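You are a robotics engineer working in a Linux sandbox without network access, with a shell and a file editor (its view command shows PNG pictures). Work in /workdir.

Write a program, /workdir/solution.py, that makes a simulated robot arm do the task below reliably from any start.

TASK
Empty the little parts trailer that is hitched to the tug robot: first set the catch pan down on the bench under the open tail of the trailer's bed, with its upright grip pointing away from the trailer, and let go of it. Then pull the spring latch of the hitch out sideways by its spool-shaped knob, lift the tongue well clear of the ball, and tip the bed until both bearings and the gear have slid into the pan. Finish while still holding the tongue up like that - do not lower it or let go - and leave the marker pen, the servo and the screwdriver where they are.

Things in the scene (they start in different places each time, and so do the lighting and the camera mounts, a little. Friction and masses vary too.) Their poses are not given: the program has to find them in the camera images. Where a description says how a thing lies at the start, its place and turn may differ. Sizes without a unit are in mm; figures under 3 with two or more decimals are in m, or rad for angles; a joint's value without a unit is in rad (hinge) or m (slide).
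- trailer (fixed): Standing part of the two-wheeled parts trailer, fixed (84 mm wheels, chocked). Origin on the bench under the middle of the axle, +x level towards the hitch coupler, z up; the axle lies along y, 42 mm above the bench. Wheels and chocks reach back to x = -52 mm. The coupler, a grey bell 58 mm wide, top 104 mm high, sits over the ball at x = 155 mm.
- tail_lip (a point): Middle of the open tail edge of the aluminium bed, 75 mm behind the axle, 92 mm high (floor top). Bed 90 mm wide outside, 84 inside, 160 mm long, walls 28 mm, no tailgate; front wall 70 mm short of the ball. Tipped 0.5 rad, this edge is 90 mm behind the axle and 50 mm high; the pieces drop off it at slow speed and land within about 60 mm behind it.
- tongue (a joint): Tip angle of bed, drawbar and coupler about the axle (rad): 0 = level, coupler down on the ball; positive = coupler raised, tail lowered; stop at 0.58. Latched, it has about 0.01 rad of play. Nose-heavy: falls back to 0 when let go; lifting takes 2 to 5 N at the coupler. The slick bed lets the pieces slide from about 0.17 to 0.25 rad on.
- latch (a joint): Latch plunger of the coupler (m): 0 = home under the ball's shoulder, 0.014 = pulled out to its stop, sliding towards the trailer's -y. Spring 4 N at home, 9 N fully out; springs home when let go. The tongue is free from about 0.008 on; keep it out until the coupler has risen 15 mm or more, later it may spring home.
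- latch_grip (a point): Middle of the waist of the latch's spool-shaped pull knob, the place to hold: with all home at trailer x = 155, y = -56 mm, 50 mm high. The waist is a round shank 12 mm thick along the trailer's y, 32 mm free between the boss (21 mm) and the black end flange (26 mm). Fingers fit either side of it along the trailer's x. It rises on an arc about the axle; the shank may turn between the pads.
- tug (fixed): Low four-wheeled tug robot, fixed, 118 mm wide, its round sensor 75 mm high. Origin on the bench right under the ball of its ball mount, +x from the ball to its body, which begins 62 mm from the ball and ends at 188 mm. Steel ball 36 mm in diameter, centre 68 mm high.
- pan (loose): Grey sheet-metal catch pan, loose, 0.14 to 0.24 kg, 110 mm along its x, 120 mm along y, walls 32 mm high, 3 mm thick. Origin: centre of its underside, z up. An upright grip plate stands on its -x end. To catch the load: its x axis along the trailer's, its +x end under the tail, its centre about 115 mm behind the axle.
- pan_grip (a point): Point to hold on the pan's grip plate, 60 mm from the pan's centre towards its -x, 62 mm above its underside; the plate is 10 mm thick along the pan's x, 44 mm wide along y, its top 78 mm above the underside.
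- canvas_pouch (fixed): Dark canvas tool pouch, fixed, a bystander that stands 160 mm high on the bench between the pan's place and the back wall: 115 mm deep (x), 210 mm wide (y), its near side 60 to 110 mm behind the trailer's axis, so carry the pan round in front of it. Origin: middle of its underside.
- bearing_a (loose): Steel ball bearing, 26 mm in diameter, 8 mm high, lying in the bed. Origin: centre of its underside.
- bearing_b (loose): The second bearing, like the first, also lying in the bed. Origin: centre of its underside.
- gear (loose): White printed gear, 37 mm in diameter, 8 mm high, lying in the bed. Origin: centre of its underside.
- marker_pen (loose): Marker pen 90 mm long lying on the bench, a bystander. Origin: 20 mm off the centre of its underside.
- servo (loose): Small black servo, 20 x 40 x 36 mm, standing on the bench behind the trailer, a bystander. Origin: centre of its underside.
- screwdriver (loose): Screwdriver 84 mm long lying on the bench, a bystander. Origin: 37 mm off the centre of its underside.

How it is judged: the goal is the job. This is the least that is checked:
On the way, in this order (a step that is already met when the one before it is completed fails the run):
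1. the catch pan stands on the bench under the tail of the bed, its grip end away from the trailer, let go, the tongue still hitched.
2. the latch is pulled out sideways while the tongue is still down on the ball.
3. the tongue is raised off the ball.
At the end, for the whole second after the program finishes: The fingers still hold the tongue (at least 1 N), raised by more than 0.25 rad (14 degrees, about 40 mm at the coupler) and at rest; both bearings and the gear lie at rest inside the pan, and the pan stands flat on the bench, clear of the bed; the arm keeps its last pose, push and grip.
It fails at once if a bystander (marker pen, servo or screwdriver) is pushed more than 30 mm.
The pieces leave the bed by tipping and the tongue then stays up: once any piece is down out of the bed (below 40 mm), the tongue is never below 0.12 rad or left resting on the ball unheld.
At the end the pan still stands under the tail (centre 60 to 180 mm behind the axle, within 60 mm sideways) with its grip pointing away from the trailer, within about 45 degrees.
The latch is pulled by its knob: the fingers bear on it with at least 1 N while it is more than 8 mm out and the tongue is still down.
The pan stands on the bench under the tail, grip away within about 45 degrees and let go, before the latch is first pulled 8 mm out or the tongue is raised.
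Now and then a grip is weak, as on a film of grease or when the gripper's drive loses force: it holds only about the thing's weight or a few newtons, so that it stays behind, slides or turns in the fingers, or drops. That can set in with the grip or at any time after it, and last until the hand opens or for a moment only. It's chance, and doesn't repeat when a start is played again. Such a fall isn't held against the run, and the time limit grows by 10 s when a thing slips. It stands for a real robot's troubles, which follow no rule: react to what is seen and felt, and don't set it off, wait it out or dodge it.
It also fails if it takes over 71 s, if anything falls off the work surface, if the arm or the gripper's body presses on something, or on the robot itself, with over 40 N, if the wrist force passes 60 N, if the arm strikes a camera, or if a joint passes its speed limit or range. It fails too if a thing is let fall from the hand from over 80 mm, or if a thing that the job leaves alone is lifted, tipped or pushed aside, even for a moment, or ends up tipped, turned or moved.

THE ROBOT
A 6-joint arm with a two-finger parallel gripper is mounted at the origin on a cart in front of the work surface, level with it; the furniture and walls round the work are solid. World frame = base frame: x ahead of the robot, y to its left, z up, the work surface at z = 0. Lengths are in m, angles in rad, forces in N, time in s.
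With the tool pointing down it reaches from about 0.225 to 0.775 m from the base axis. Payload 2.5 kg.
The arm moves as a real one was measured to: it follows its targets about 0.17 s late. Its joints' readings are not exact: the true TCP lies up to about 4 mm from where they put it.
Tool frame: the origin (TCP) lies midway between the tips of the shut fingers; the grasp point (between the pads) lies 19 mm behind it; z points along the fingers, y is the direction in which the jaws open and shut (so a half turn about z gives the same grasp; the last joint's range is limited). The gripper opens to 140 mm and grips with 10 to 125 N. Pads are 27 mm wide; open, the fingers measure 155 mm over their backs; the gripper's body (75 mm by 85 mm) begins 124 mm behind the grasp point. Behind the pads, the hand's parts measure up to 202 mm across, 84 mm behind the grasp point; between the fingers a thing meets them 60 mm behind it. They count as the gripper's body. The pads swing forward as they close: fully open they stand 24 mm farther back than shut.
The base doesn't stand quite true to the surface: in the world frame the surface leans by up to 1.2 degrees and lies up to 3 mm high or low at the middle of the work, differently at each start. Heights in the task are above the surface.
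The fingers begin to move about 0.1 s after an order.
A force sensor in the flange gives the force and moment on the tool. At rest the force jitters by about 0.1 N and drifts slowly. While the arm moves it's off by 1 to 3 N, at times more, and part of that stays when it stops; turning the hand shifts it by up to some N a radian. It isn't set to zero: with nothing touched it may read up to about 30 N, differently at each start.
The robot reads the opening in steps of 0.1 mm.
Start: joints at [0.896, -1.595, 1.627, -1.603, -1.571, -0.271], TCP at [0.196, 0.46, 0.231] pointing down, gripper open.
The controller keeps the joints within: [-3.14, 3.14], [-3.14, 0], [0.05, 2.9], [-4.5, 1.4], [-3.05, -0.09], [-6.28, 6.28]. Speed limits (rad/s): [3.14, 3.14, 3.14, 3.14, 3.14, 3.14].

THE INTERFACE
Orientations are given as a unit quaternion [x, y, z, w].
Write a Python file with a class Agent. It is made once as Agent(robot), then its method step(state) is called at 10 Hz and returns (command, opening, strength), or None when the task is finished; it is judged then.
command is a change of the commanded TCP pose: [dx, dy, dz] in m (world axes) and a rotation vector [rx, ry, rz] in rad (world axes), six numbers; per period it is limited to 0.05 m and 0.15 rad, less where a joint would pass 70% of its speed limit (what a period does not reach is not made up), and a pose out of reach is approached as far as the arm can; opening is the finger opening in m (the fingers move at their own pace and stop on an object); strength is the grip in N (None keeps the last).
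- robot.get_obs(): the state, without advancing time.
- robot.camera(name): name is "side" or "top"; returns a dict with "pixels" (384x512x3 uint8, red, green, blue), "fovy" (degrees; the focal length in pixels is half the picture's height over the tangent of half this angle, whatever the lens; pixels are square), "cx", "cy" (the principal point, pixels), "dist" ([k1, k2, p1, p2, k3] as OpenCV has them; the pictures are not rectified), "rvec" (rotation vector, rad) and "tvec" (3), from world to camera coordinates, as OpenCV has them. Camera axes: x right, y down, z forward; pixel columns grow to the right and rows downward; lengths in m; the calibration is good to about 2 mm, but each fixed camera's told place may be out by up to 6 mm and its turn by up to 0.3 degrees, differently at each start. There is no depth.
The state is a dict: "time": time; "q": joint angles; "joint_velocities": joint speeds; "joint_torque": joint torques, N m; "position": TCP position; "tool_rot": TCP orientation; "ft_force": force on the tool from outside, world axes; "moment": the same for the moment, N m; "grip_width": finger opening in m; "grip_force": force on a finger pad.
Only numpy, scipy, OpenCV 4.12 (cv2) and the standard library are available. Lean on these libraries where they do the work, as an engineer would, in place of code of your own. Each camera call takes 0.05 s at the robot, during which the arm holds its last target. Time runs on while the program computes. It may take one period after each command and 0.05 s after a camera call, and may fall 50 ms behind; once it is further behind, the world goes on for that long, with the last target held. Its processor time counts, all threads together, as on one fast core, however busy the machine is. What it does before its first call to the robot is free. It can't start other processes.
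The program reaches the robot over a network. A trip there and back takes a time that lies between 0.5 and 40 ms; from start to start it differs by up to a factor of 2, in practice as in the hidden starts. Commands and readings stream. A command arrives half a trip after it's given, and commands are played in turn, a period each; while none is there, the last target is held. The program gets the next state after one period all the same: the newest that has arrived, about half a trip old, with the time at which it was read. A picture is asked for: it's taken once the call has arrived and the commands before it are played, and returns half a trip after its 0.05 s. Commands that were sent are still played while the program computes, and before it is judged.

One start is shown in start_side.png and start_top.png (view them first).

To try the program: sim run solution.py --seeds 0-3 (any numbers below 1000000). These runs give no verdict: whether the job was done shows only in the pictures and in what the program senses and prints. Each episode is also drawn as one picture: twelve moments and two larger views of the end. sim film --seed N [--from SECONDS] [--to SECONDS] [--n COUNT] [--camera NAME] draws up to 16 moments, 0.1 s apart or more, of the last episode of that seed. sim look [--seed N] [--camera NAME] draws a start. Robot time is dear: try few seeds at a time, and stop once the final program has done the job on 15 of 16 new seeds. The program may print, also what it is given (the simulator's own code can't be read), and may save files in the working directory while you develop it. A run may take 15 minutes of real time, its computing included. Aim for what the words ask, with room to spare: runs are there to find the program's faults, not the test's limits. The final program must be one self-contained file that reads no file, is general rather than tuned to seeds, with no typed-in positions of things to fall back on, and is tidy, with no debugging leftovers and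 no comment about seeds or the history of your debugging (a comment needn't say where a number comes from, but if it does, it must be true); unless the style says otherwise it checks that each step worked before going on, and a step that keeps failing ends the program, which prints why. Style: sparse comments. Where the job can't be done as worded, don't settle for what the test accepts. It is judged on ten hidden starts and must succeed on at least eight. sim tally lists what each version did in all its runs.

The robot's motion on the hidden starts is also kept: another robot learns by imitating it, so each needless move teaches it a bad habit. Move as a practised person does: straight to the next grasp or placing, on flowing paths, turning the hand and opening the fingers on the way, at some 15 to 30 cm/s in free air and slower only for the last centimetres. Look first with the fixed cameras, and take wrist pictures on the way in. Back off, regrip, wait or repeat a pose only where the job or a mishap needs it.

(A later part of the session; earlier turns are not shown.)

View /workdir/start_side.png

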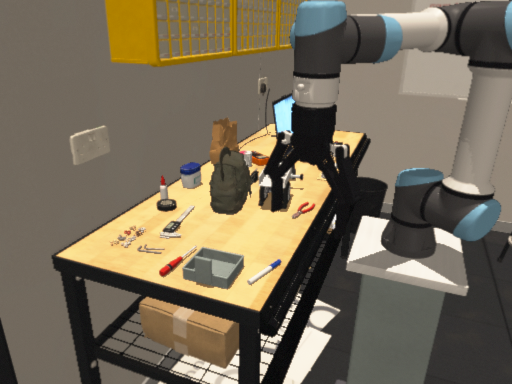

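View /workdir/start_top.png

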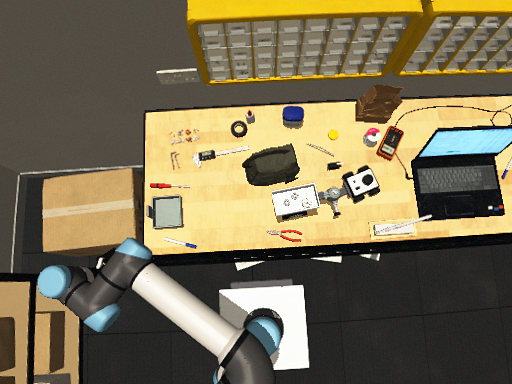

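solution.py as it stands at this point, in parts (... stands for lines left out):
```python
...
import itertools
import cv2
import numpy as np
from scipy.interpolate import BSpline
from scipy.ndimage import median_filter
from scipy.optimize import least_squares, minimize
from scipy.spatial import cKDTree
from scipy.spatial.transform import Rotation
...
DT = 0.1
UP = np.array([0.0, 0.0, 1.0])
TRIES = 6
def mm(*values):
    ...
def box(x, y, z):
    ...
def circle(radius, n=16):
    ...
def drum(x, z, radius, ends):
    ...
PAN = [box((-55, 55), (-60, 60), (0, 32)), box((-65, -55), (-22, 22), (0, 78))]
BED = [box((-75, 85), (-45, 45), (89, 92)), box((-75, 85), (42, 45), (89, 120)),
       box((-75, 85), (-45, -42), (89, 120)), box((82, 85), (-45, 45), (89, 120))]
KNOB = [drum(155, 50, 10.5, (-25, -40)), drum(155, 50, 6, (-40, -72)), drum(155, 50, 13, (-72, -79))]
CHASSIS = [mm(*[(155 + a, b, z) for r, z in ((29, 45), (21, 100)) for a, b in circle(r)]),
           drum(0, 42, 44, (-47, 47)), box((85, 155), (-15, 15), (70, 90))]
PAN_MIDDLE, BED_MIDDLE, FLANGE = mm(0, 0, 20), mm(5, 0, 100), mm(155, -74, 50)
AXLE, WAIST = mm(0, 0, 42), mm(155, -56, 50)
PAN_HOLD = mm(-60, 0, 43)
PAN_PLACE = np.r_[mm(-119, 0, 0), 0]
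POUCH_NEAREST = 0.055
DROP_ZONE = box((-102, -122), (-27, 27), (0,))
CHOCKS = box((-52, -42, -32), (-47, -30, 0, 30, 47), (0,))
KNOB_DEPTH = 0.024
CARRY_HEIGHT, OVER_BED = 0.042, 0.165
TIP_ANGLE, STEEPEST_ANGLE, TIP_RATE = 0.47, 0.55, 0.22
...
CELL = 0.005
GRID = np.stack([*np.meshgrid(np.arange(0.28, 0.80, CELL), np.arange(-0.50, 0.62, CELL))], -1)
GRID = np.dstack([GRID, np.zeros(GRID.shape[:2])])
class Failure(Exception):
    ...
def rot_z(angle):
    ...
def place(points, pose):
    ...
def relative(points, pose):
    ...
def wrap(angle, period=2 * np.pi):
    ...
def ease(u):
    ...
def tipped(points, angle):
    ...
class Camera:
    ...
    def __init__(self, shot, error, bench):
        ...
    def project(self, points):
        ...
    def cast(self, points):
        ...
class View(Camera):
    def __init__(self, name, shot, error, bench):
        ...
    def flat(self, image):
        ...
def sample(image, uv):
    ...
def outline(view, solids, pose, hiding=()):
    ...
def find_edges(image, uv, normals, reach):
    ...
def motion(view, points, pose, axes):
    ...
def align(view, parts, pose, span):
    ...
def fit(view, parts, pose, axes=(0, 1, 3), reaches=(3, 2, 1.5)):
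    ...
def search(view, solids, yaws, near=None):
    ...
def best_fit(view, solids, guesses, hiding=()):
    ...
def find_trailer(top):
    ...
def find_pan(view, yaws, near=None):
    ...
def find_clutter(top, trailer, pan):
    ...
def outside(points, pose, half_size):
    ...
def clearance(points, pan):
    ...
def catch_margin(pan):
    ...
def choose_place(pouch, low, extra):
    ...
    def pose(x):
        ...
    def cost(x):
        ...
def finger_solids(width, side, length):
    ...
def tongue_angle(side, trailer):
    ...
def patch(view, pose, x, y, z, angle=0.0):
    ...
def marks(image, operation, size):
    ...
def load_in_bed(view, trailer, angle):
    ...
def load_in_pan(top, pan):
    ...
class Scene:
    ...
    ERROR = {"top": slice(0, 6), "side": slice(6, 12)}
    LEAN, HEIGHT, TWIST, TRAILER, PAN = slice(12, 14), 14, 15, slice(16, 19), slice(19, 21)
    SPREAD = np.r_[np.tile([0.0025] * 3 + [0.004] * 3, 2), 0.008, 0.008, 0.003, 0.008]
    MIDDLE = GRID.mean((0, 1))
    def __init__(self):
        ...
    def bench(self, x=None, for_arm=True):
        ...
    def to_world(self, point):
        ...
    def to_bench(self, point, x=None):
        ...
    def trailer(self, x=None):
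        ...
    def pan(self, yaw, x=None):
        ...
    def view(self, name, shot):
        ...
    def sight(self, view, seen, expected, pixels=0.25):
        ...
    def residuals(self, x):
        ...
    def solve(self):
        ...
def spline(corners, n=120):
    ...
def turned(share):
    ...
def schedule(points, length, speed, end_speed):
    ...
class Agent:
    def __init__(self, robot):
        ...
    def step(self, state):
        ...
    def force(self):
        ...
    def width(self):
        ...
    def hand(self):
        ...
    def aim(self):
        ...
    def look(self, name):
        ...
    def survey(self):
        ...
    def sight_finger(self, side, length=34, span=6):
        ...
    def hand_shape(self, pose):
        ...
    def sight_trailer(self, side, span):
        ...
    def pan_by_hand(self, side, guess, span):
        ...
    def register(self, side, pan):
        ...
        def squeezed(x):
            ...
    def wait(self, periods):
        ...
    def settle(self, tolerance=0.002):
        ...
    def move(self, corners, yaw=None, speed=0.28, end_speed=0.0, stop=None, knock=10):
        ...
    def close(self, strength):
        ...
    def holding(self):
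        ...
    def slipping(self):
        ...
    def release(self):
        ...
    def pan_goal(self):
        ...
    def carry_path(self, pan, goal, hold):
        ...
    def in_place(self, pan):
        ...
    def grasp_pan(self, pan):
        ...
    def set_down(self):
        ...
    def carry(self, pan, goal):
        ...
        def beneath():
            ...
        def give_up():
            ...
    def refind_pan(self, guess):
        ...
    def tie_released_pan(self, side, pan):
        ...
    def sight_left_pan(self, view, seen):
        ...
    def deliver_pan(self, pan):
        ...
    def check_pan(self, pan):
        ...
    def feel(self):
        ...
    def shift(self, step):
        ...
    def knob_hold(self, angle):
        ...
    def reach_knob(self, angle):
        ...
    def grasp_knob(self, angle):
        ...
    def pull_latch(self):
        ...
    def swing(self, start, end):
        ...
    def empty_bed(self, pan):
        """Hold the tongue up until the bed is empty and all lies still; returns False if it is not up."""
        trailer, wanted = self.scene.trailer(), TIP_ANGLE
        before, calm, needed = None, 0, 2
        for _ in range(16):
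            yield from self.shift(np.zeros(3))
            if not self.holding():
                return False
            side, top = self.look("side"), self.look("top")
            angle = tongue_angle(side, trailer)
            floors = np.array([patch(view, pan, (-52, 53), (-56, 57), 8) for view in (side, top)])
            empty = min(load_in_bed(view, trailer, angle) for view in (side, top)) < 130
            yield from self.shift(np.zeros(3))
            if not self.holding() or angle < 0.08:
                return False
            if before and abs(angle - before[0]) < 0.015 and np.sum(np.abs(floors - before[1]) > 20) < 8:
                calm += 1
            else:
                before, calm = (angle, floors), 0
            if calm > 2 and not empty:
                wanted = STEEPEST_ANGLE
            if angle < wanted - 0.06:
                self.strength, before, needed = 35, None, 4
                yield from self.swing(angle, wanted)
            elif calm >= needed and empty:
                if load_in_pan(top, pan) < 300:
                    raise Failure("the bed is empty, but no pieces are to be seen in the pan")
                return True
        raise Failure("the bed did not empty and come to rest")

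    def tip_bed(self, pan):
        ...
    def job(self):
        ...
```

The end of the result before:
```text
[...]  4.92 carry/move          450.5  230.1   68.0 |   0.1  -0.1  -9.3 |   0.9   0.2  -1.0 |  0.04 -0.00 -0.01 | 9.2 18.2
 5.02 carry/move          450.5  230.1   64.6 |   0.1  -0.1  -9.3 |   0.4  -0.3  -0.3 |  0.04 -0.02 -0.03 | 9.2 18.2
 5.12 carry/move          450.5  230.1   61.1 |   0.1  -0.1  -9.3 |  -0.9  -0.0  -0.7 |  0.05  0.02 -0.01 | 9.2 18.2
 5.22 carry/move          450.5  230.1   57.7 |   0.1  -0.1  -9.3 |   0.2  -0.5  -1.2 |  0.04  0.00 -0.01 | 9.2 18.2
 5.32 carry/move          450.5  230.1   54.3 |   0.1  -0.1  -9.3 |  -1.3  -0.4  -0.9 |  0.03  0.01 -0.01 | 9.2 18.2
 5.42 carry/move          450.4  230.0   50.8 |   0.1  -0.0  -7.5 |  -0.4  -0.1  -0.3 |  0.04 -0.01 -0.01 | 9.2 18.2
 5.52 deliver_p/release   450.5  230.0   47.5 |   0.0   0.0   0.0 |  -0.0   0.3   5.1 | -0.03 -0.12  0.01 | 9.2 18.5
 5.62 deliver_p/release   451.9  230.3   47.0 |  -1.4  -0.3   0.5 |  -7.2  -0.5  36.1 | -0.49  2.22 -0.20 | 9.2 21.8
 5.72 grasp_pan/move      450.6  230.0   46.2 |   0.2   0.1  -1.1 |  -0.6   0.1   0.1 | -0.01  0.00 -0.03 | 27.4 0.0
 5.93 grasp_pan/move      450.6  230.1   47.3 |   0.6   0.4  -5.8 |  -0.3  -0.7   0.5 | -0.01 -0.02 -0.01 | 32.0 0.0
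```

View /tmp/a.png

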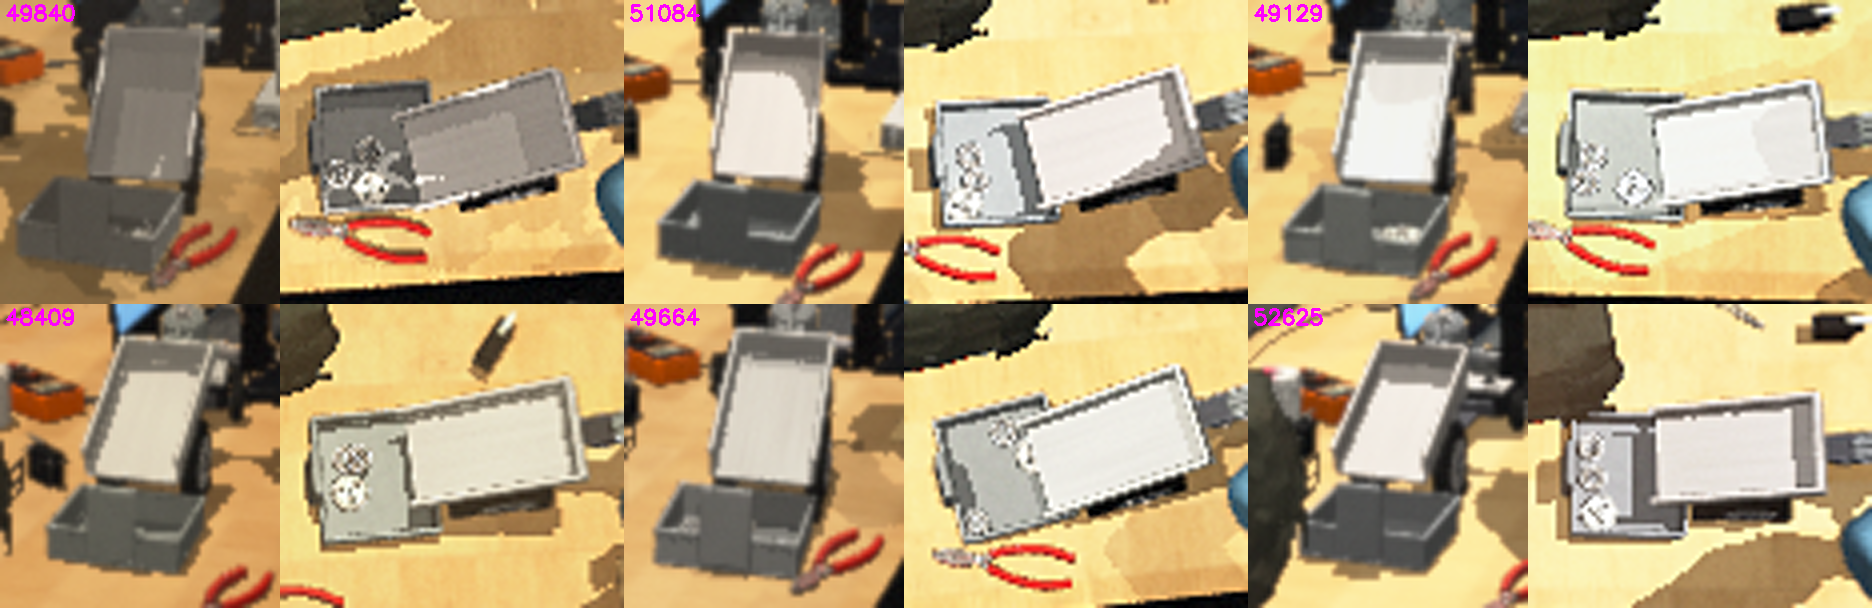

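```bash
cd /workdir; python3 - <<'E'
s=open('solution.py').read()
def rep(a,b,n=1):
    global s
    assert s.count(a)==n,(a,s.count(a))
    s=s.replace(a,b)
rep('''            angle = tongue_angle(side, trailer)
''','''            # The shank can only have slid down the pads, which bounds the angle.
            lifted = np.arcsin((self.hand[2] + KNOB_DEPTH - WAIST[2]) / WAIST[0])
            angle = np.clip(tongue_angle(side, trailer), lifted - 0.22, lifted + 0.05)
''')
open('solution.py','w').write(s)
E
cat solution.py; awk 'length>120' solution.py
```

```text
"""Set the catch pan under the trailer's tail, pull the hitch latch and tip the bed.

Things are found by fitting their outlines in the two fixed cameras. The cameras and the lean of
the bench are registered to the arm by also sighting a finger while it holds the pan.
Poses are (x, y, z, yaw) in the bench frame, in which the bench top is z = 0.
"""
import itertools

import cv2
import numpy as np
from scipy.interpolate import BSpline
from scipy.ndimage import median_filter
from scipy.optimize import least_squares, minimize
from scipy.spatial import cKDTree
from scipy.spatial.transform import Rotation

cv2.setNumThreads(1)

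DT = 0.1
UP = np.array([0.0, 0.0, 1.0])
TRIES = 6


def mm(*values):
    return np.array(values) / 1000.0


def box(x, y, z):
    return mm(*itertools.product(x, y, z))


def circle(radius, n=16):
    a = np.linspace(0, 2 * np.pi, n, endpoint=False)
    return zip(radius * np.cos(a), radius * np.sin(a))


def drum(x, z, radius, ends):
    return mm(*[(x + a, y, z + b) for y in ends for a, b in circle(radius)])


# Shapes are lists of convex solids, each given by its corners.
PAN = [box((-55, 55), (-60, 60), (0, 32)), box((-65, -55), (-22, 22), (0, 78))]
BED = [box((-75, 85), (-45, 45), (89, 92)), box((-75, 85), (42, 45), (89, 120)),
       box((-75, 85), (-45, -42), (89, 120)), box((82, 85), (-45, 45), (89, 120))]
KNOB = [drum(155, 50, 10.5, (-25, -40)), drum(155, 50, 6, (-40, -72)), drum(155, 50, 13, (-72, -79))]
CHASSIS = [mm(*[(155 + a, b, z) for r, z in ((29, 45), (21, 100)) for a, b in circle(r)]),
           drum(0, 42, 44, (-47, 47)), box((85, 155), (-15, 15), (70, 90))]
PAN_MIDDLE, BED_MIDDLE, FLANGE = mm(0, 0, 20), mm(5, 0, 100), mm(155, -74, 50)
AXLE, WAIST = mm(0, 0, 42), mm(155, -56, 50)
PAN_HOLD = mm(-60, 0, 43)
PAN_PLACE = np.r_[mm(-119, 0, 0), 0]
POUCH_NEAREST = 0.055
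DROP_ZONE = box((-102, -122), (-27, 27), (0,))
CHOCKS = box((-52, -42, -32), (-47, -30, 0, 30, 47), (0,))
KNOB_DEPTH = 0.024
CARRY_HEIGHT, OVER_BED = 0.042, 0.165
TIP_ANGLE, STEEPEST_ANGLE, TIP_RATE = 0.47, 0.55, 0.22

# The part of the bench that the arm reaches, as a grid.
CELL = 0.005
GRID = np.stack([*np.meshgrid(np.arange(0.28, 0.80, CELL), np.arange(-0.50, 0.62, CELL))], -1)
GRID = np.dstack([GRID, np.zeros(GRID.shape[:2])])


class Failure(Exception):
    pass


def rot_z(angle):
    c, s = np.cos(angle), np.sin(angle)
    return np.array([[c, -s, 0], [s, c, 0], [0, 0, 1]])


def place(points, pose):
    return points @ rot_z(pose[3]).T + pose[:3]


def relative(points, pose):
    return (points - pose[:3]) @ rot_z(pose[3])


def wrap(angle, period=2 * np.pi):
    return (angle + period / 2) % period - period / 2


def ease(u):
    u = np.clip(u, 0, 1)
    return u * u * (3 - 2 * u)


def tipped(points, angle):
    return Rotation.from_rotvec([0, -angle, 0]).apply(points - AXLE) + AXLE


class Camera:
    """Projects bench points, given the camera's error and the bench's pose in the world."""

    def __init__(self, shot, error, bench):
        f = shot["pixels"].shape[0] / 2 / np.tan(np.radians(shot["fovy"]) / 2)
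        self.matrix = np.array([[f, 0, shot["cx"]], [0, f, shot["cy"]], [0, 0, 1]])
        self.dist = np.asarray(shot["dist"], float)
        turn = cv2.Rodrigues(error[:3])[0]
        told = cv2.Rodrigues(np.asarray(shot["rvec"], float))[0]
        rotation = turn @ told @ bench[0]
        self.rvec = cv2.Rodrigues(rotation)[0]
        self.tvec = turn @ (told @ bench[1] + shot["tvec"]) + error[3:]
        self.centre = -rotation.T @ self.tvec

    def project(self, points):
        uv = cv2.projectPoints(points.reshape(-1, 3), self.rvec, self.tvec, self.matrix, self.dist)[0]
        return uv.reshape(*points.shape[:-1], 2)

    def cast(self, points):
        """Where the lines of sight through the points meet the bench."""
        return self.centre + (points - self.centre) * self.centre[2] / (self.centre[2] - points[:, 2:])


class View(Camera):
    def __init__(self, name, shot, error, bench):
        super().__init__(shot, error, bench)
        self.name = name
        r, g, b = cv2.split(shot["pixels"].astype(np.float32))
        self.bright = (r + g + b) / 3
        # Wood stays yellow in shadow; the things on it are grey.
        self.yellow = np.maximum(0.25 * r + 0.75 * g - b, 0)
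        self.red = r / (g + 12)
        self.grey = (b + 12) / (np.maximum(r, g) + 12)
        # Low only on light metal, whether it is seen against wood or against something dark.
        self.dull = self.yellow - 0.5 * self.bright

    def flat(self, image):
        return sample(image, self.project(GRID))


def sample(image, uv):
    uv = uv.astype(np.float32)
    return cv2.remap(image, uv[..., 0], uv[..., 1], cv2.INTER_LINEAR, borderMode=cv2.BORDER_REPLICATE)


def outline(view, solids, pose, hiding=()):
    """Points on the free silhouette of the solids, a pixel apart, and their outward image normals."""
    hulls = []
    for solid in [*solids, *hiding]:
        uv = view.project(place(solid, pose))
        order = cv2.convexHull(uv.astype(np.float32), returnPoints=False)[:, 0]
        along = np.roll(uv[order], -1, 0) - uv[order]
        length = np.linalg.norm(along, axis=1)
        hulls.append((solid[order], uv[order], length, np.c_[along[:, 1], -along[:, 0]] / length[:, None]))
    points, normals = [], []
    for i, (corners, _, length, normal) in enumerate(hulls[:len(solids)]):
        ends = np.r_[0, np.cumsum(length)]
        at = np.arange(0.5, ends[-1], 1.0)
        k = np.searchsorted(ends, at) - 1
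        t = ((at - ends[k]) / length[k])[:, None]
        p = corners[k] * (1 - t) + np.roll(corners, -1, 0)[k] * t
        beside = view.project(place(p, pose)) + 1.5 * normal[k]
        free = np.ones(len(p), bool)
        for j, (_, uv, _, sides) in enumerate(hulls):
            if j != i:
                free &= (beside @ sides.T - (uv * sides).sum(1)).max(1) > 0.3
        points.append(p[free])
        normals.append(normal[k][free])
    return np.vstack(points), np.vstack(normals)


def find_edges(image, uv, normals, reach):
    """Offset and height of the strongest rise along each normal."""
    t = np.arange(-reach - 1, reach + 1.01, 0.25)
    profile = sample(image, uv[:, None] + t[:, None] * normals[:, None])
    rise, t = profile[:, 6:] - profile[:, :-6], t[3:-3]
    best = np.argmax(rise * (1 - 0.4 * (t / reach) ** 2), 1)
    height = rise[np.arange(len(best)), best]
    w = np.maximum(rise - 0.5 * height[:, None], 0) * (np.abs(t - t[best, None]) <= 1) + 1e-9
    return w @ t / w.sum(1), height


def motion(view, points, pose, axes):
    """Pixel motion of the points per unit of each pose coordinate."""
    uv = view.project(place(points, pose))
    return np.stack([(view.project(place(points, pose + 1e-4 * np.eye(4)[k])) - uv) / 1e-4 for k in axes], -1)


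def align(view, parts, pose, span):
    """Shift the pose by up to span pixels to where the outline lies on the most edges.

    A part is (image, solids, solids that hide them); the image rises outwards across their outline.
    """
    shifts = np.array(list(itertools.product(np.arange(-span, span + 0.1, 0.5), repeat=2)))
    score = 0
    for image, solids, hiding in parts:
        points, normals = outline(view, solids, pose, hiding)
        if len(points):
            uv = view.project(place(points, pose)) + shifts[:, None]
            score += np.clip(sample(image, uv + normals) - sample(image, uv - normals), -50, 50).sum(1)
    middle = np.vstack(parts[0][1]).mean(0)
    return pose + np.r_[np.linalg.solve(motion(view, middle, pose, (0, 1)), shifts[np.argmax(score)]), 0, 0]


def fit(view, parts, pose, axes=(0, 1, 3), reaches=(3, 2, 1.5)):
    """Refine the pose; also returns the share of the outline that lies on an edge."""
    pose = np.array(pose, float)
    for reach in reaches:
        rows = []
        for image, solids, hiding in parts:
            points, normals = outline(view, solids, pose, hiding)
            if len(points):
                offset, height = find_edges(image, view.project(place(points, pose)), normals, reach)
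                jac = np.einsum("nik,ni->nk", motion(view, points, pose, axes), normals) * 1e-3
                rows.append((jac, offset, np.clip((height - 5) / 25, 0, 1)))
        if not rows:
            return pose, 0.0
        jac, offset, w = map(np.concatenate, zip(*rows))
        system = np.vstack([w[:, None] * jac, 1e-2 * np.eye(len(axes))])
        wanted = np.r_[w * offset, np.zeros(len(axes))]
        step = least_squares(lambda x: system @ x - wanted, np.zeros(len(axes)), jac=lambda x: system,
                             loss="soft_l1", f_scale=0.2, max_nfev=15).x
        pose[list(axes)] += step * 1e-3
    return pose, np.mean((np.abs(jac @ step - offset) < 0.8) & (w > 0.4))


def search(view, solids, yaws, near=None):
    """For each yaw, the score and pose at which the silhouette best matches a grey patch."""
    grey = view.flat(view.grey)
    wood = np.percentile(grey, 30)
    grey = np.clip((grey - wood - 0.08) / 0.15, 0, 1).astype(np.float32)
    middle = GRID.mean((0, 1)) if near is None else near
    allowed = (np.linalg.norm(GRID - middle, axis=2) < (np.inf if near is None else 0.15)).astype(np.uint8)
    parallax = 1 - solids[0][:, 2].mean() / view.centre[2]
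    found = []
    for yaw in yaws:
        casts = [(view.cast(place(s, np.r_[middle, yaw])) - middle)[:, :2] / CELL for s in solids]
        half = int(max(np.abs(c).max() for c in casts)) + 5
        shape = np.zeros((2 * half + 1,) * 2, np.uint8)
        for c in casts:
            cv2.fillConvexPoly(shape, cv2.convexHull(np.round(c + half).astype(np.int32)), 1)
        ring = cv2.dilate(shape, np.ones((7, 7), np.uint8)) - shape
        kernel = (shape / shape.sum() - ring / ring.sum()).astype(np.float32)
        _, score, _, (i, j) = cv2.minMaxLoc(cv2.filter2D(grey, -1, kernel), allowed)
        found.append((score, np.r_[middle + (GRID[j, i] - middle) * parallax, yaw]))
    return sorted(found, key=lambda f: -f[0])


def best_fit(view, solids, guesses, hiding=()):
    """Fit from each guess in turn, until one fits well."""
    parts = [(view.yellow, solids, hiding)]
    fits = []
    for guess in guesses:
        fits.append(fit(view, parts, align(view, parts, guess, 4), reaches=(4, 3, 2, 1.5)))
        if fits[-1][1] > 0.87:
            break
    return max(fits, key=lambda f: f[1])


def find_trailer(top):
    rough = search(top, BED, np.radians(np.arange(-130, -49, 5)))
    return best_fit(top, BED + KNOB, [pose for _, pose in rough[:5]], CHASSIS)


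def find_pan(view, yaws, near=None):
    return best_fit(view, PAN, [pose for _, pose in search(view, PAN, yaws, near)[:8]])


def find_clutter(top, trailer, pan):
    """Bench points, in the trailer's frame, that are covered by the pouch and by low things."""
    yellow, bright, grey = top.flat(top.yellow), top.flat(top.bright), top.flat(top.grey)
    yellow, bright = yellow / np.percentile(yellow, 70), bright / np.percentile(bright, 70)
    free = np.ones(grey.shape, np.uint8)
    for solids, pose in ((BED + CHASSIS, trailer), (PAN, pan)):
        cells = (top.cast(place(np.vstack(solids), pose)) - GRID[0, 0])[:, :2] / CELL
        hull = cv2.convexHull(np.round(cells).astype(np.int32))
        cv2.fillConvexPoly(free, hull, 0)
        cv2.polylines(free, [hull], True, 0, 3)
    local = relative(GRID, trailer)
    beyond = (local[..., 1] > 0.03) & (local[..., 1] < 0.25) & (local[..., 0] < 0.15) & (local[..., 0] > -0.42)
    dark = free & beyond & (bright < 0.55) & ((yellow < 0.4) | (yellow + bright < 0.9))
    # Glare can split the pouch, so it is taken as the hull of all large dark patches.
    large = [c for c in cv2.findContours(dark, cv2.RETR_EXTERNAL, cv2.CHAIN_APPROX_SIMPLE)[0]
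             if cv2.contourArea(c) * CELL ** 2 > 0.0025]
    if not large:
        raise Failure("the pouch was not found")
    pouch = cv2.fillConvexPoly(np.zeros_like(dark), cv2.convexHull(np.vstack(large)), 1)
    paler = (yellow < 0.65 * median_filter(yellow, 11)) & (grey > median_filter(grey, 11) + 0.06)
    low = free & (1 - pouch) & (paler | (top.flat(top.red) > 1.6))
    _, labels, stats, _ = cv2.connectedComponentsWithStats(low)
    low &= stats[labels, cv2.CC_STAT_AREA] >= 6
    return local[(pouch > 0) & (local[..., 1] > POUCH_NEAREST)], local[low > 0]


def outside(points, pose, half_size):
    """Signed distance of the points from a rectangle on the bench."""
    d = np.abs(relative(points, pose)[:, :2]) - half_size
    return np.linalg.norm(np.maximum(d, 0), axis=1) + np.minimum(d.max(1), 0)


def clearance(points, pan):
    return outside(points, pan, mm(55, 60)).min(initial=1.0)


def catch_margin(pan):
    """How far inside the pan's walls the pieces come down; the pose is in the trailer's frame."""
    return -outside(DROP_ZONE, pan, mm(52, 57)).max()


def choose_place(pouch, low, extra):
    """The pan's pose in the trailer's frame: square under the tail, unless something lies there."""
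    pouch, low = (p[outside(p, PAN_PLACE, mm(55, 60)) < 0.06] for p in (pouch, low))

    def pose(x):
        return PAN_PLACE + [0.01 * x[0], 0.01 * x[1], 0, 0.2 * x[2]]

    def cost(x):
        pan = pose(x)
        gap = clearance(low, pan) - extra
        short = [(0.030 - catch_margin(pan)) / 0.010, (0.010 - clearance(CHOCKS, pan)) / 0.002,
                 (0.012 + extra - clearance(pouch, pan)) / 0.004, (0.014 - gap) / 0.006, (0.007 - gap) / 0.001]
        return np.sum(np.maximum(short, 0) ** 2) + np.dot([1.0, 0.05, 1.5], x ** 2)

    rough = min(map(np.array, itertools.product((0, -1), range(-2, 4), (-1, 0, 1))), key=cost)
    simplex = rough + np.vstack([np.zeros(3), 0.5 * np.eye(3)])
    return pose(minimize(cost, simplex[0], method="Nelder-Mead",
                         options={"initial_simplex": simplex, "xatol": 0.03, "fatol": 0.01}).x)


def finger_solids(width, side, length):
    """In the hand's frame (x across the jaws): the tip of one pad, and the fingers above it."""
    half = 500 * width
    back = 24 * (width / 0.14) ** 2.5
    pad = box((side * half, side * (half + 7.5)), (-13.5, 13.5), (back, length))
    return [pad], [box((side * half, side * (half + 7.5)), (-16, 16), (length + 3, 90))]


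def tongue_angle(side, trailer):
    scores = {}
    for middle in np.arange(0.05, 0.6, 0.1):
        points, normals = outline(side, [tipped(s, middle) for s in BED], trailer)
        for angle in middle + np.arange(-5, 5) / 100:
            uv = side.project(place(tipped(points, angle - middle), trailer))[None]
            rise = sample(side.dull, uv + 0.7 * normals) - sample(side.dull, uv - 0.7 * normals)
            scores[angle] = np.clip(rise, 0, 70).mean()
    return max(scores, key=scores.get)


def patch(view, pose, x, y, z, angle=0.0):
    """Brightness of a level rectangle of a thing, in 2 mm cells."""
    xs, ys = np.meshgrid(np.arange(*x, 2.0), np.arange(*y, 2.0))
    points = tipped(np.c_[xs.ravel(), ys.ravel(), np.full(xs.size, z)] / 1000, angle)
    return sample(view.bright, view.project(place(points, pose)).reshape(*xs.shape, 2))
< truncated lines 348-608 >
            yield
            if self.width < 0.004 or (self.state["grip_force"] > 0.5 and before - self.width < 0.002):
                break
        self.grip = self.width, self.state["grip_force"]

    def holding(self):
        return self.width > 0.006

    def slipping(self):
        width, force = self.grip
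        return self.state["grip_force"] < 0.89 * force or self.width < width - 0.00025

    def release(self):
        self.opening = 0.032
        for _ in range(8):
            yield
            if self.width > 0.024:
                return

    # The pan

    def pan_goal(self):
        trailer = self.scene.trailer()
        return np.r_[place(self.pan_place[:3], trailer), trailer[3] + self.pan_place[3]]

    def carry_path(self, pan, goal, hold):
        """The shortest of a family of arcs that keeps the pan clear of the pouch."""
        trailer = self.scene.trailer()
        pouch = place(self.pouch, trailer)
        tree = cKDTree(pouch)
        rim = mm(*[(x, y, 0) for x in np.linspace(-55, 55, 7) for y in np.linspace(-60, 60, 7)
                   if abs(x) == 55 or abs(y) == 60])
        start, end = self.aim, place(hold, goal)
        if np.linalg.norm(start - end) < 0.04:
            return [start + 0.016 * UP, end + 0.016 * UP, end + 0.005 * UP]
        front = -rot_z(trailer[3])[:, 1]
        at_ends = [(start, clearance(pouch, pan)), (end, clearance(pouch, goal))]
        shares = np.linspace(0, 1, 40)
        rims = np.array([(rim - hold) @ rot_z(pan[3] + wrap(goal[3] - pan[3]) * turned(s)).T for s in shares])
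        options = []
        for first, last in itertools.product((0, 0.02, 0.04, 0.07, 0.1, 0.14), (0, 0.02, 0.045)):
            corners = [start + 0.018 * UP, start + CARRY_HEIGHT * UP]
            if first or last:
                corners += [0.9 * start + 0.1 * end + first * front + CARRY_HEIGHT * UP,
                            0.2 * start + 0.8 * end + last * front + CARRY_HEIGHT * UP]
            corners += [end + CARRY_HEIGHT * UP, end + 0.018 * UP, end + 0.005 * UP]
            points, length = spline([start, *corners], len(shares))
            gap = tree.query((points[:, None] + rims) * [1, 1, 0], distance_upper_bound=0.03)[0].min(1)
            wanted = np.min([room + 0.25 * np.linalg.norm((points - p)[:, :2], axis=1) for p, room in at_ends], 0)
            options.append((length + 20 * max(0, np.max(np.minimum(wanted, 0.022) - gap)), corners))
        return min(options, key=lambda o: o[0])[1]

    def in_place(self, pan):
        trailer = self.scene.trailer()
        pan = np.r_[relative(pan[:3], trailer), wrap(pan[3] - trailer[3])]
        error = pan - self.pan_place
        return (catch_margin(pan) > min(catch_margin(self.pan_place) - 0.007, 0.018)
                and np.linalg.norm(error[:2]) < 0.018 and abs(error[3]) < 0.15)

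    def grasp_pan(self, pan):
        self.opening = 0.046
        grip, here = place(PAN_HOLD, pan), self.aim
        offset = relative(here, pan) - PAN_HOLD
        if abs(offset[0]) < 0.012 and abs(offset[1]) < 0.02 and abs(wrap(self.hand[3] - pan[3], np.pi)) < 0.3:
            corners = [grip]
        else:
            height = OVER_BED if np.linalg.norm(offset[:2]) > 0.1 else 0.125
            corners = [np.r_[grip[:2], height], grip + 0.05 * UP, grip]
            if here[2] < height - 0.01:
                corners = [np.r_[here[:2], (here[2] + height) / 2], np.r_[here[:2], height], *corners]
        if not (yield from self.move(corners, pan[3])):
            yield from self.move([self.aim + 0.02 * UP], knock=np.inf)
            return False
        yield from self.settle(0.004)
        yield from self.close(15)
        return self.holding() and self.width < 0.014

    def set_down(self):
        """Lower the hand the last millimetres, until the bench carries the pan."""
        free = self.force[2]
        for _ in range(16):
            if not self.holding():
                return
            self.target = self.target - 0.0009 * UP
            yield
            if self.force[2] - free > 3:
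                break
            free += 0.3 * (self.force[2] - free)
        self.target[2] = self.state["position"][2] + 0.0003

    def carry(self, pan, goal):
        """Carry the pan to the goal and lower it; if it slips, put it down at the next free spot."""
        hold = relative(self.aim, pan)
        hold[0] = PAN_HOLD[0]
        turn, rest = wrap(pan[3] - self.hand[3], np.pi), self.aim[2]
        clutter = place(self.low_things, self.scene.trailer())

        def beneath():
            yaw = pan[3] + wrap(self.hand[3] + turn - pan[3], np.pi)
            return np.r_[(self.aim - rot_z(yaw) @ hold) * [1, 1, 0], yaw]

        def give_up():
            stayed = np.linalg.norm(beneath()[:2] - pan[:2]) < 0.005
            return not self.holding() or (self.slipping() and (stayed or clearance(clutter, beneath()) > 0.004))

        if (yield from self.move(self.carry_path(pan, goal, hold), goal[3], 0.24, 0.009, give_up)):
            yield from self.set_down()
        elif self.holding() and give_up():
            yield from self.settle(0.006)
            yield from self.move([np.r_[self.aim[:2], rest]], speed=0.035, knock=5, stop=lambda: not self.holding())
        yield from self.settle(0.004)
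        return beneath()

    def refind_pan(self, guess):
        """Look for the pan with the hand lifted out of the way."""
        self.opening = 0.046
        yaws = guess[3] + np.radians(np.arange(-60, 61, 10))
        yield from self.move([self.aim * [1, 1, 0] + 0.14 * UP])
        yield from self.settle(0.01)
        pan, quality = find_pan(self.look("side"), yaws, guess[:3])
        if quality < 0.7:
            aside = self.aim + 0.22 * rot_z(self.scene.trailer()[3])[:, 0]
            yield from self.move([self.aim + 0.06 * UP, aside + 0.06 * UP])
            yield from self.settle(0.01)
            pan, quality = find_pan(self.look("top"), yaws, guess[:3])
        if quality < 0.55:
            raise Failure("the pan was lost from sight")
        return pan

    def tie_released_pan(self, side, pan):
        """The jaws centred the grip plate, which tells the pan's distance better than the side camera does.

        Also returns whether the pan stands on the bench: one that is propped up seems farther away.
        """
        scene, hand = self.scene, self.hand
        across, ray = rot_z(pan[3])[:, 0], (pan[:3] - side.centre) * [1, 1, 0]
        slide = ray * ((hand[:3] - place(PAN_HOLD, pan)) @ across) / (ray @ across)
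        if np.linalg.norm(slide) < 0.012:
            self.left_at = scene.to_world(place(PAN_MIDDLE, pan) + slide)
            self.sight_left_pan(side, pan)
        elif slide @ ray > 0:
            return pan, True
        return pan + np.r_[slide, 0], self.left_at is not None

    def sight_left_pan(self, view, seen):
        scene, left_at = self.scene, self.left_at
        scene.sight(view, place(PAN_MIDDLE, seen), lambda x: np.r_[scene.to_bench(left_at, x)[:2], PAN_MIDDLE[2]], 0.4)

    def deliver_pan(self, pan):
        extra = 0.0
        for _ in range(TRIES):
            if (yield from self.grasp_pan(pan)):
                if not self.registered:
                    pan = self.register(self.look("side"), pan)
                pan = yield from self.carry(pan, self.pan_goal())
            held, flat, self.left_at = self.holding() and self.width < 0.014, True, None
            yield from self.release()
            shot = self.robot.camera("side")
            if held:
                self.sight_finger(self.scene.view("side", shot), span=3)
                self.scene.solve()
            side = self.scene.view("side", shot)
            seen, quality = self.pan_by_hand(side, pan, 8)
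            if quality < 0.55:
                pan = yield from self.refind_pan(pan)
            else:
                pan, flat = self.tie_released_pan(side, seen) if held else (seen, True)
            if self.in_place(pan):
                if flat:
                    return pan
                extra += 0.005
                self.pan_place = choose_place(self.pouch, self.low_things, extra)
        raise Failure("the pan could not be set down flat under the tail")

    def check_pan(self, pan):
        """The pan's pose from above, once the arm no longer hides it."""
        top = self.look("top")
        parts = [(top.yellow, PAN, [relative(place(s, self.scene.trailer()), pan) for s in BED + CHASSIS])]
        seen, quality = fit(top, parts, align(top, parts, pan, 6), reaches=(2, 1.5))
        if quality < 0.5:
            raise Failure("the pan is not to be seen under the tail")
        if self.left_at is not None and np.linalg.norm(seen[:2] - pan[:2]) < 0.008:
            self.sight_left_pan(top, seen)
        return seen

    # The hitch

    def feel(self):
        """Force on the hand since it came to the knob, in the trailer's axes."""
        return (self.force - self.unloaded) @ rot_z(self.scene.trailer()[3])

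    def shift(self, step):
        """Move by a step in the trailer's axes, giving way to any push across the jaws."""
        push = self.feel()[0]
        give = np.clip(6e-5 * (push - np.clip(push, -2, 2)), -0.001, 0.001)
        self.target = self.target + self.scene.bench()[0] @ rot_z(self.scene.trailer()[3]) @ (step + [give, 0, 0])
        yield

    def knob_hold(self, angle):
        return place(tipped(WAIST, angle), self.scene.trailer()) - KNOB_DEPTH * UP

    def reach_knob(self, angle):
        self.opening = 0.04
        trailer = self.scene.trailer()
        for _ in range(TRIES):
            hold, here = self.knob_hold(angle), self.aim
            corners = [np.r_[hold[:2], (here[2] + hold[2]) / 2], hold]
            x = relative(here, trailer)[0]
            if x < 0.05:
                corners = [np.r_[here[:2], max(here[2], 0.095)], place(np.array([x + 0.03, -0.03, OVER_BED]), trailer),
                           np.r_[hold[:2], OVER_BED], hold + 0.06 * UP, hold]
            if (yield from self.move(corners, trailer[3])):
                yield from self.settle(0.004)
                self.sight_finger(self.look("side"), 20, 2.5)
                return
            self.opening = 0.055
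            yield from self.move([self.aim + 0.03 * UP], knock=np.inf)
        raise Failure("the hand is blocked on its way to the knob")

    def grasp_knob(self, angle):
        """Shut on the waist; the width tells if a pad has caught the boss or the flange instead."""
        self.scene.solve()
        self.target = self.scene.to_world(self.knob_hold(angle))
        self.unloaded = self.force
        yield
        for _ in range(TRIES):
            yield from self.close(12)
            if self.width < 0.015:
                self.strength = 25
                return self.holding()
            sideways = 0.003 if self.width > 0.0225 else -0.003
            self.opening = 0.032
            yield
            yield from self.shift(np.array([0, sideways, 0]))
            yield
        return False

    def pull_latch(self):
        """Pull the knob out until its stop is felt, then ease off the stop."""
        pulled = 0.0
        while pulled < 0.024 and self.holding():
            step = 0.003 if pulled < 0.011 else 0.001
            yield from self.shift(np.array([0, -step, 0]))
            pulled += step
            if pulled > 0.011 and self.feel()[1] > 13:
                yield from self.shift(np.array([0, 0.0028, 0]))
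                return True
        return False

    def swing(self, start, end):
        """Take the knob along its arc, unless it is lost or the tongue resists."""
        periods = int(abs(end - start) / TIP_RATE / DT) + 3
        speeds = np.minimum(1, np.minimum(np.arange(1, periods + 1), np.arange(periods, 0, -1)) / 4)
        angles = start + (end - start) * np.r_[0, np.cumsum(speeds)] / speeds.sum()
        for step in np.diff([tipped(WAIST, a) for a in angles], axis=0):
            ease_off = np.clip(5e-5 * (self.feel()[1] - 12), 0, 0.001)
            yield from self.shift(step + [0, ease_off, 0])
            if not self.holding():
                return
            if self.feel()[2] < -16:
                self.target[2] = self.state["position"][2]
                return

    def empty_bed(self, pan):
        """Hold the tongue up until the bed is empty and all lies still; returns False if it is not up."""
        trailer, wanted = self.scene.trailer(), TIP_ANGLE
        before, calm, needed = None, 0, 2
        for _ in range(16):
            yield from self.shift(np.zeros(3))
            if not self.holding():
                return False
            side, top = self.look("side"), self.look("top")
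            # The shank can only have slid down the pads, which bounds the angle.
            lifted = np.arcsin((self.hand[2] + KNOB_DEPTH - WAIST[2]) / WAIST[0])
            angle = np.clip(tongue_angle(side, trailer), lifted - 0.22, lifted + 0.05)
            floors = np.array([patch(view, pan, (-52, 53), (-56, 57), 8) for view in (side, top)])
            empty = min(load_in_bed(view, trailer, angle) for view in (side, top)) < 130
            yield from self.shift(np.zeros(3))
            if not self.holding() or angle < 0.08:
                return False
            if before and abs(angle - before[0]) < 0.015 and np.sum(np.abs(floors - before[1]) > 20) < 8:
                calm += 1
            else:
                before, calm = (angle, floors), 0
            if calm > 2 and not empty:
                wanted = STEEPEST_ANGLE
            if angle < wanted - 0.06:
                self.strength, before, needed = 35, None, 4
                yield from self.swing(angle, wanted)
            elif calm >= needed and empty:
                if load_in_pan(top, pan) < 300:
                    raise Failure("the bed is empty, but no pieces are to be seen in the pan")
                return True
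        raise Failure("the bed did not empty and come to rest")

    def tip_bed(self, pan):
        angle = 0.0
        for _ in range(TRIES):
            if (yield from self.grasp_knob(angle)) and (yield from self.pull_latch()):
                yield from self.swing(angle, TIP_ANGLE)
                if (yield from self.empty_bed(pan)):
                    return
            yield from self.release()
            yield from self.wait(2)
            angle = tongue_angle(self.look("side"), self.scene.trailer())
            angle = angle if angle > 0.055 else 0.0
            yield from self.reach_knob(angle)
        raise Failure("the tongue could not be unlatched and held up")

    def job(self):
        pan = self.survey()
        for _ in range(TRIES):
            pan = yield from self.deliver_pan(pan)
            yield from self.reach_knob(0.0)
            pan = self.check_pan(pan)
            if self.in_place(pan):
                return (yield from self.tip_bed(pan))
        raise Failure("the pan does not stay under the tail")
```

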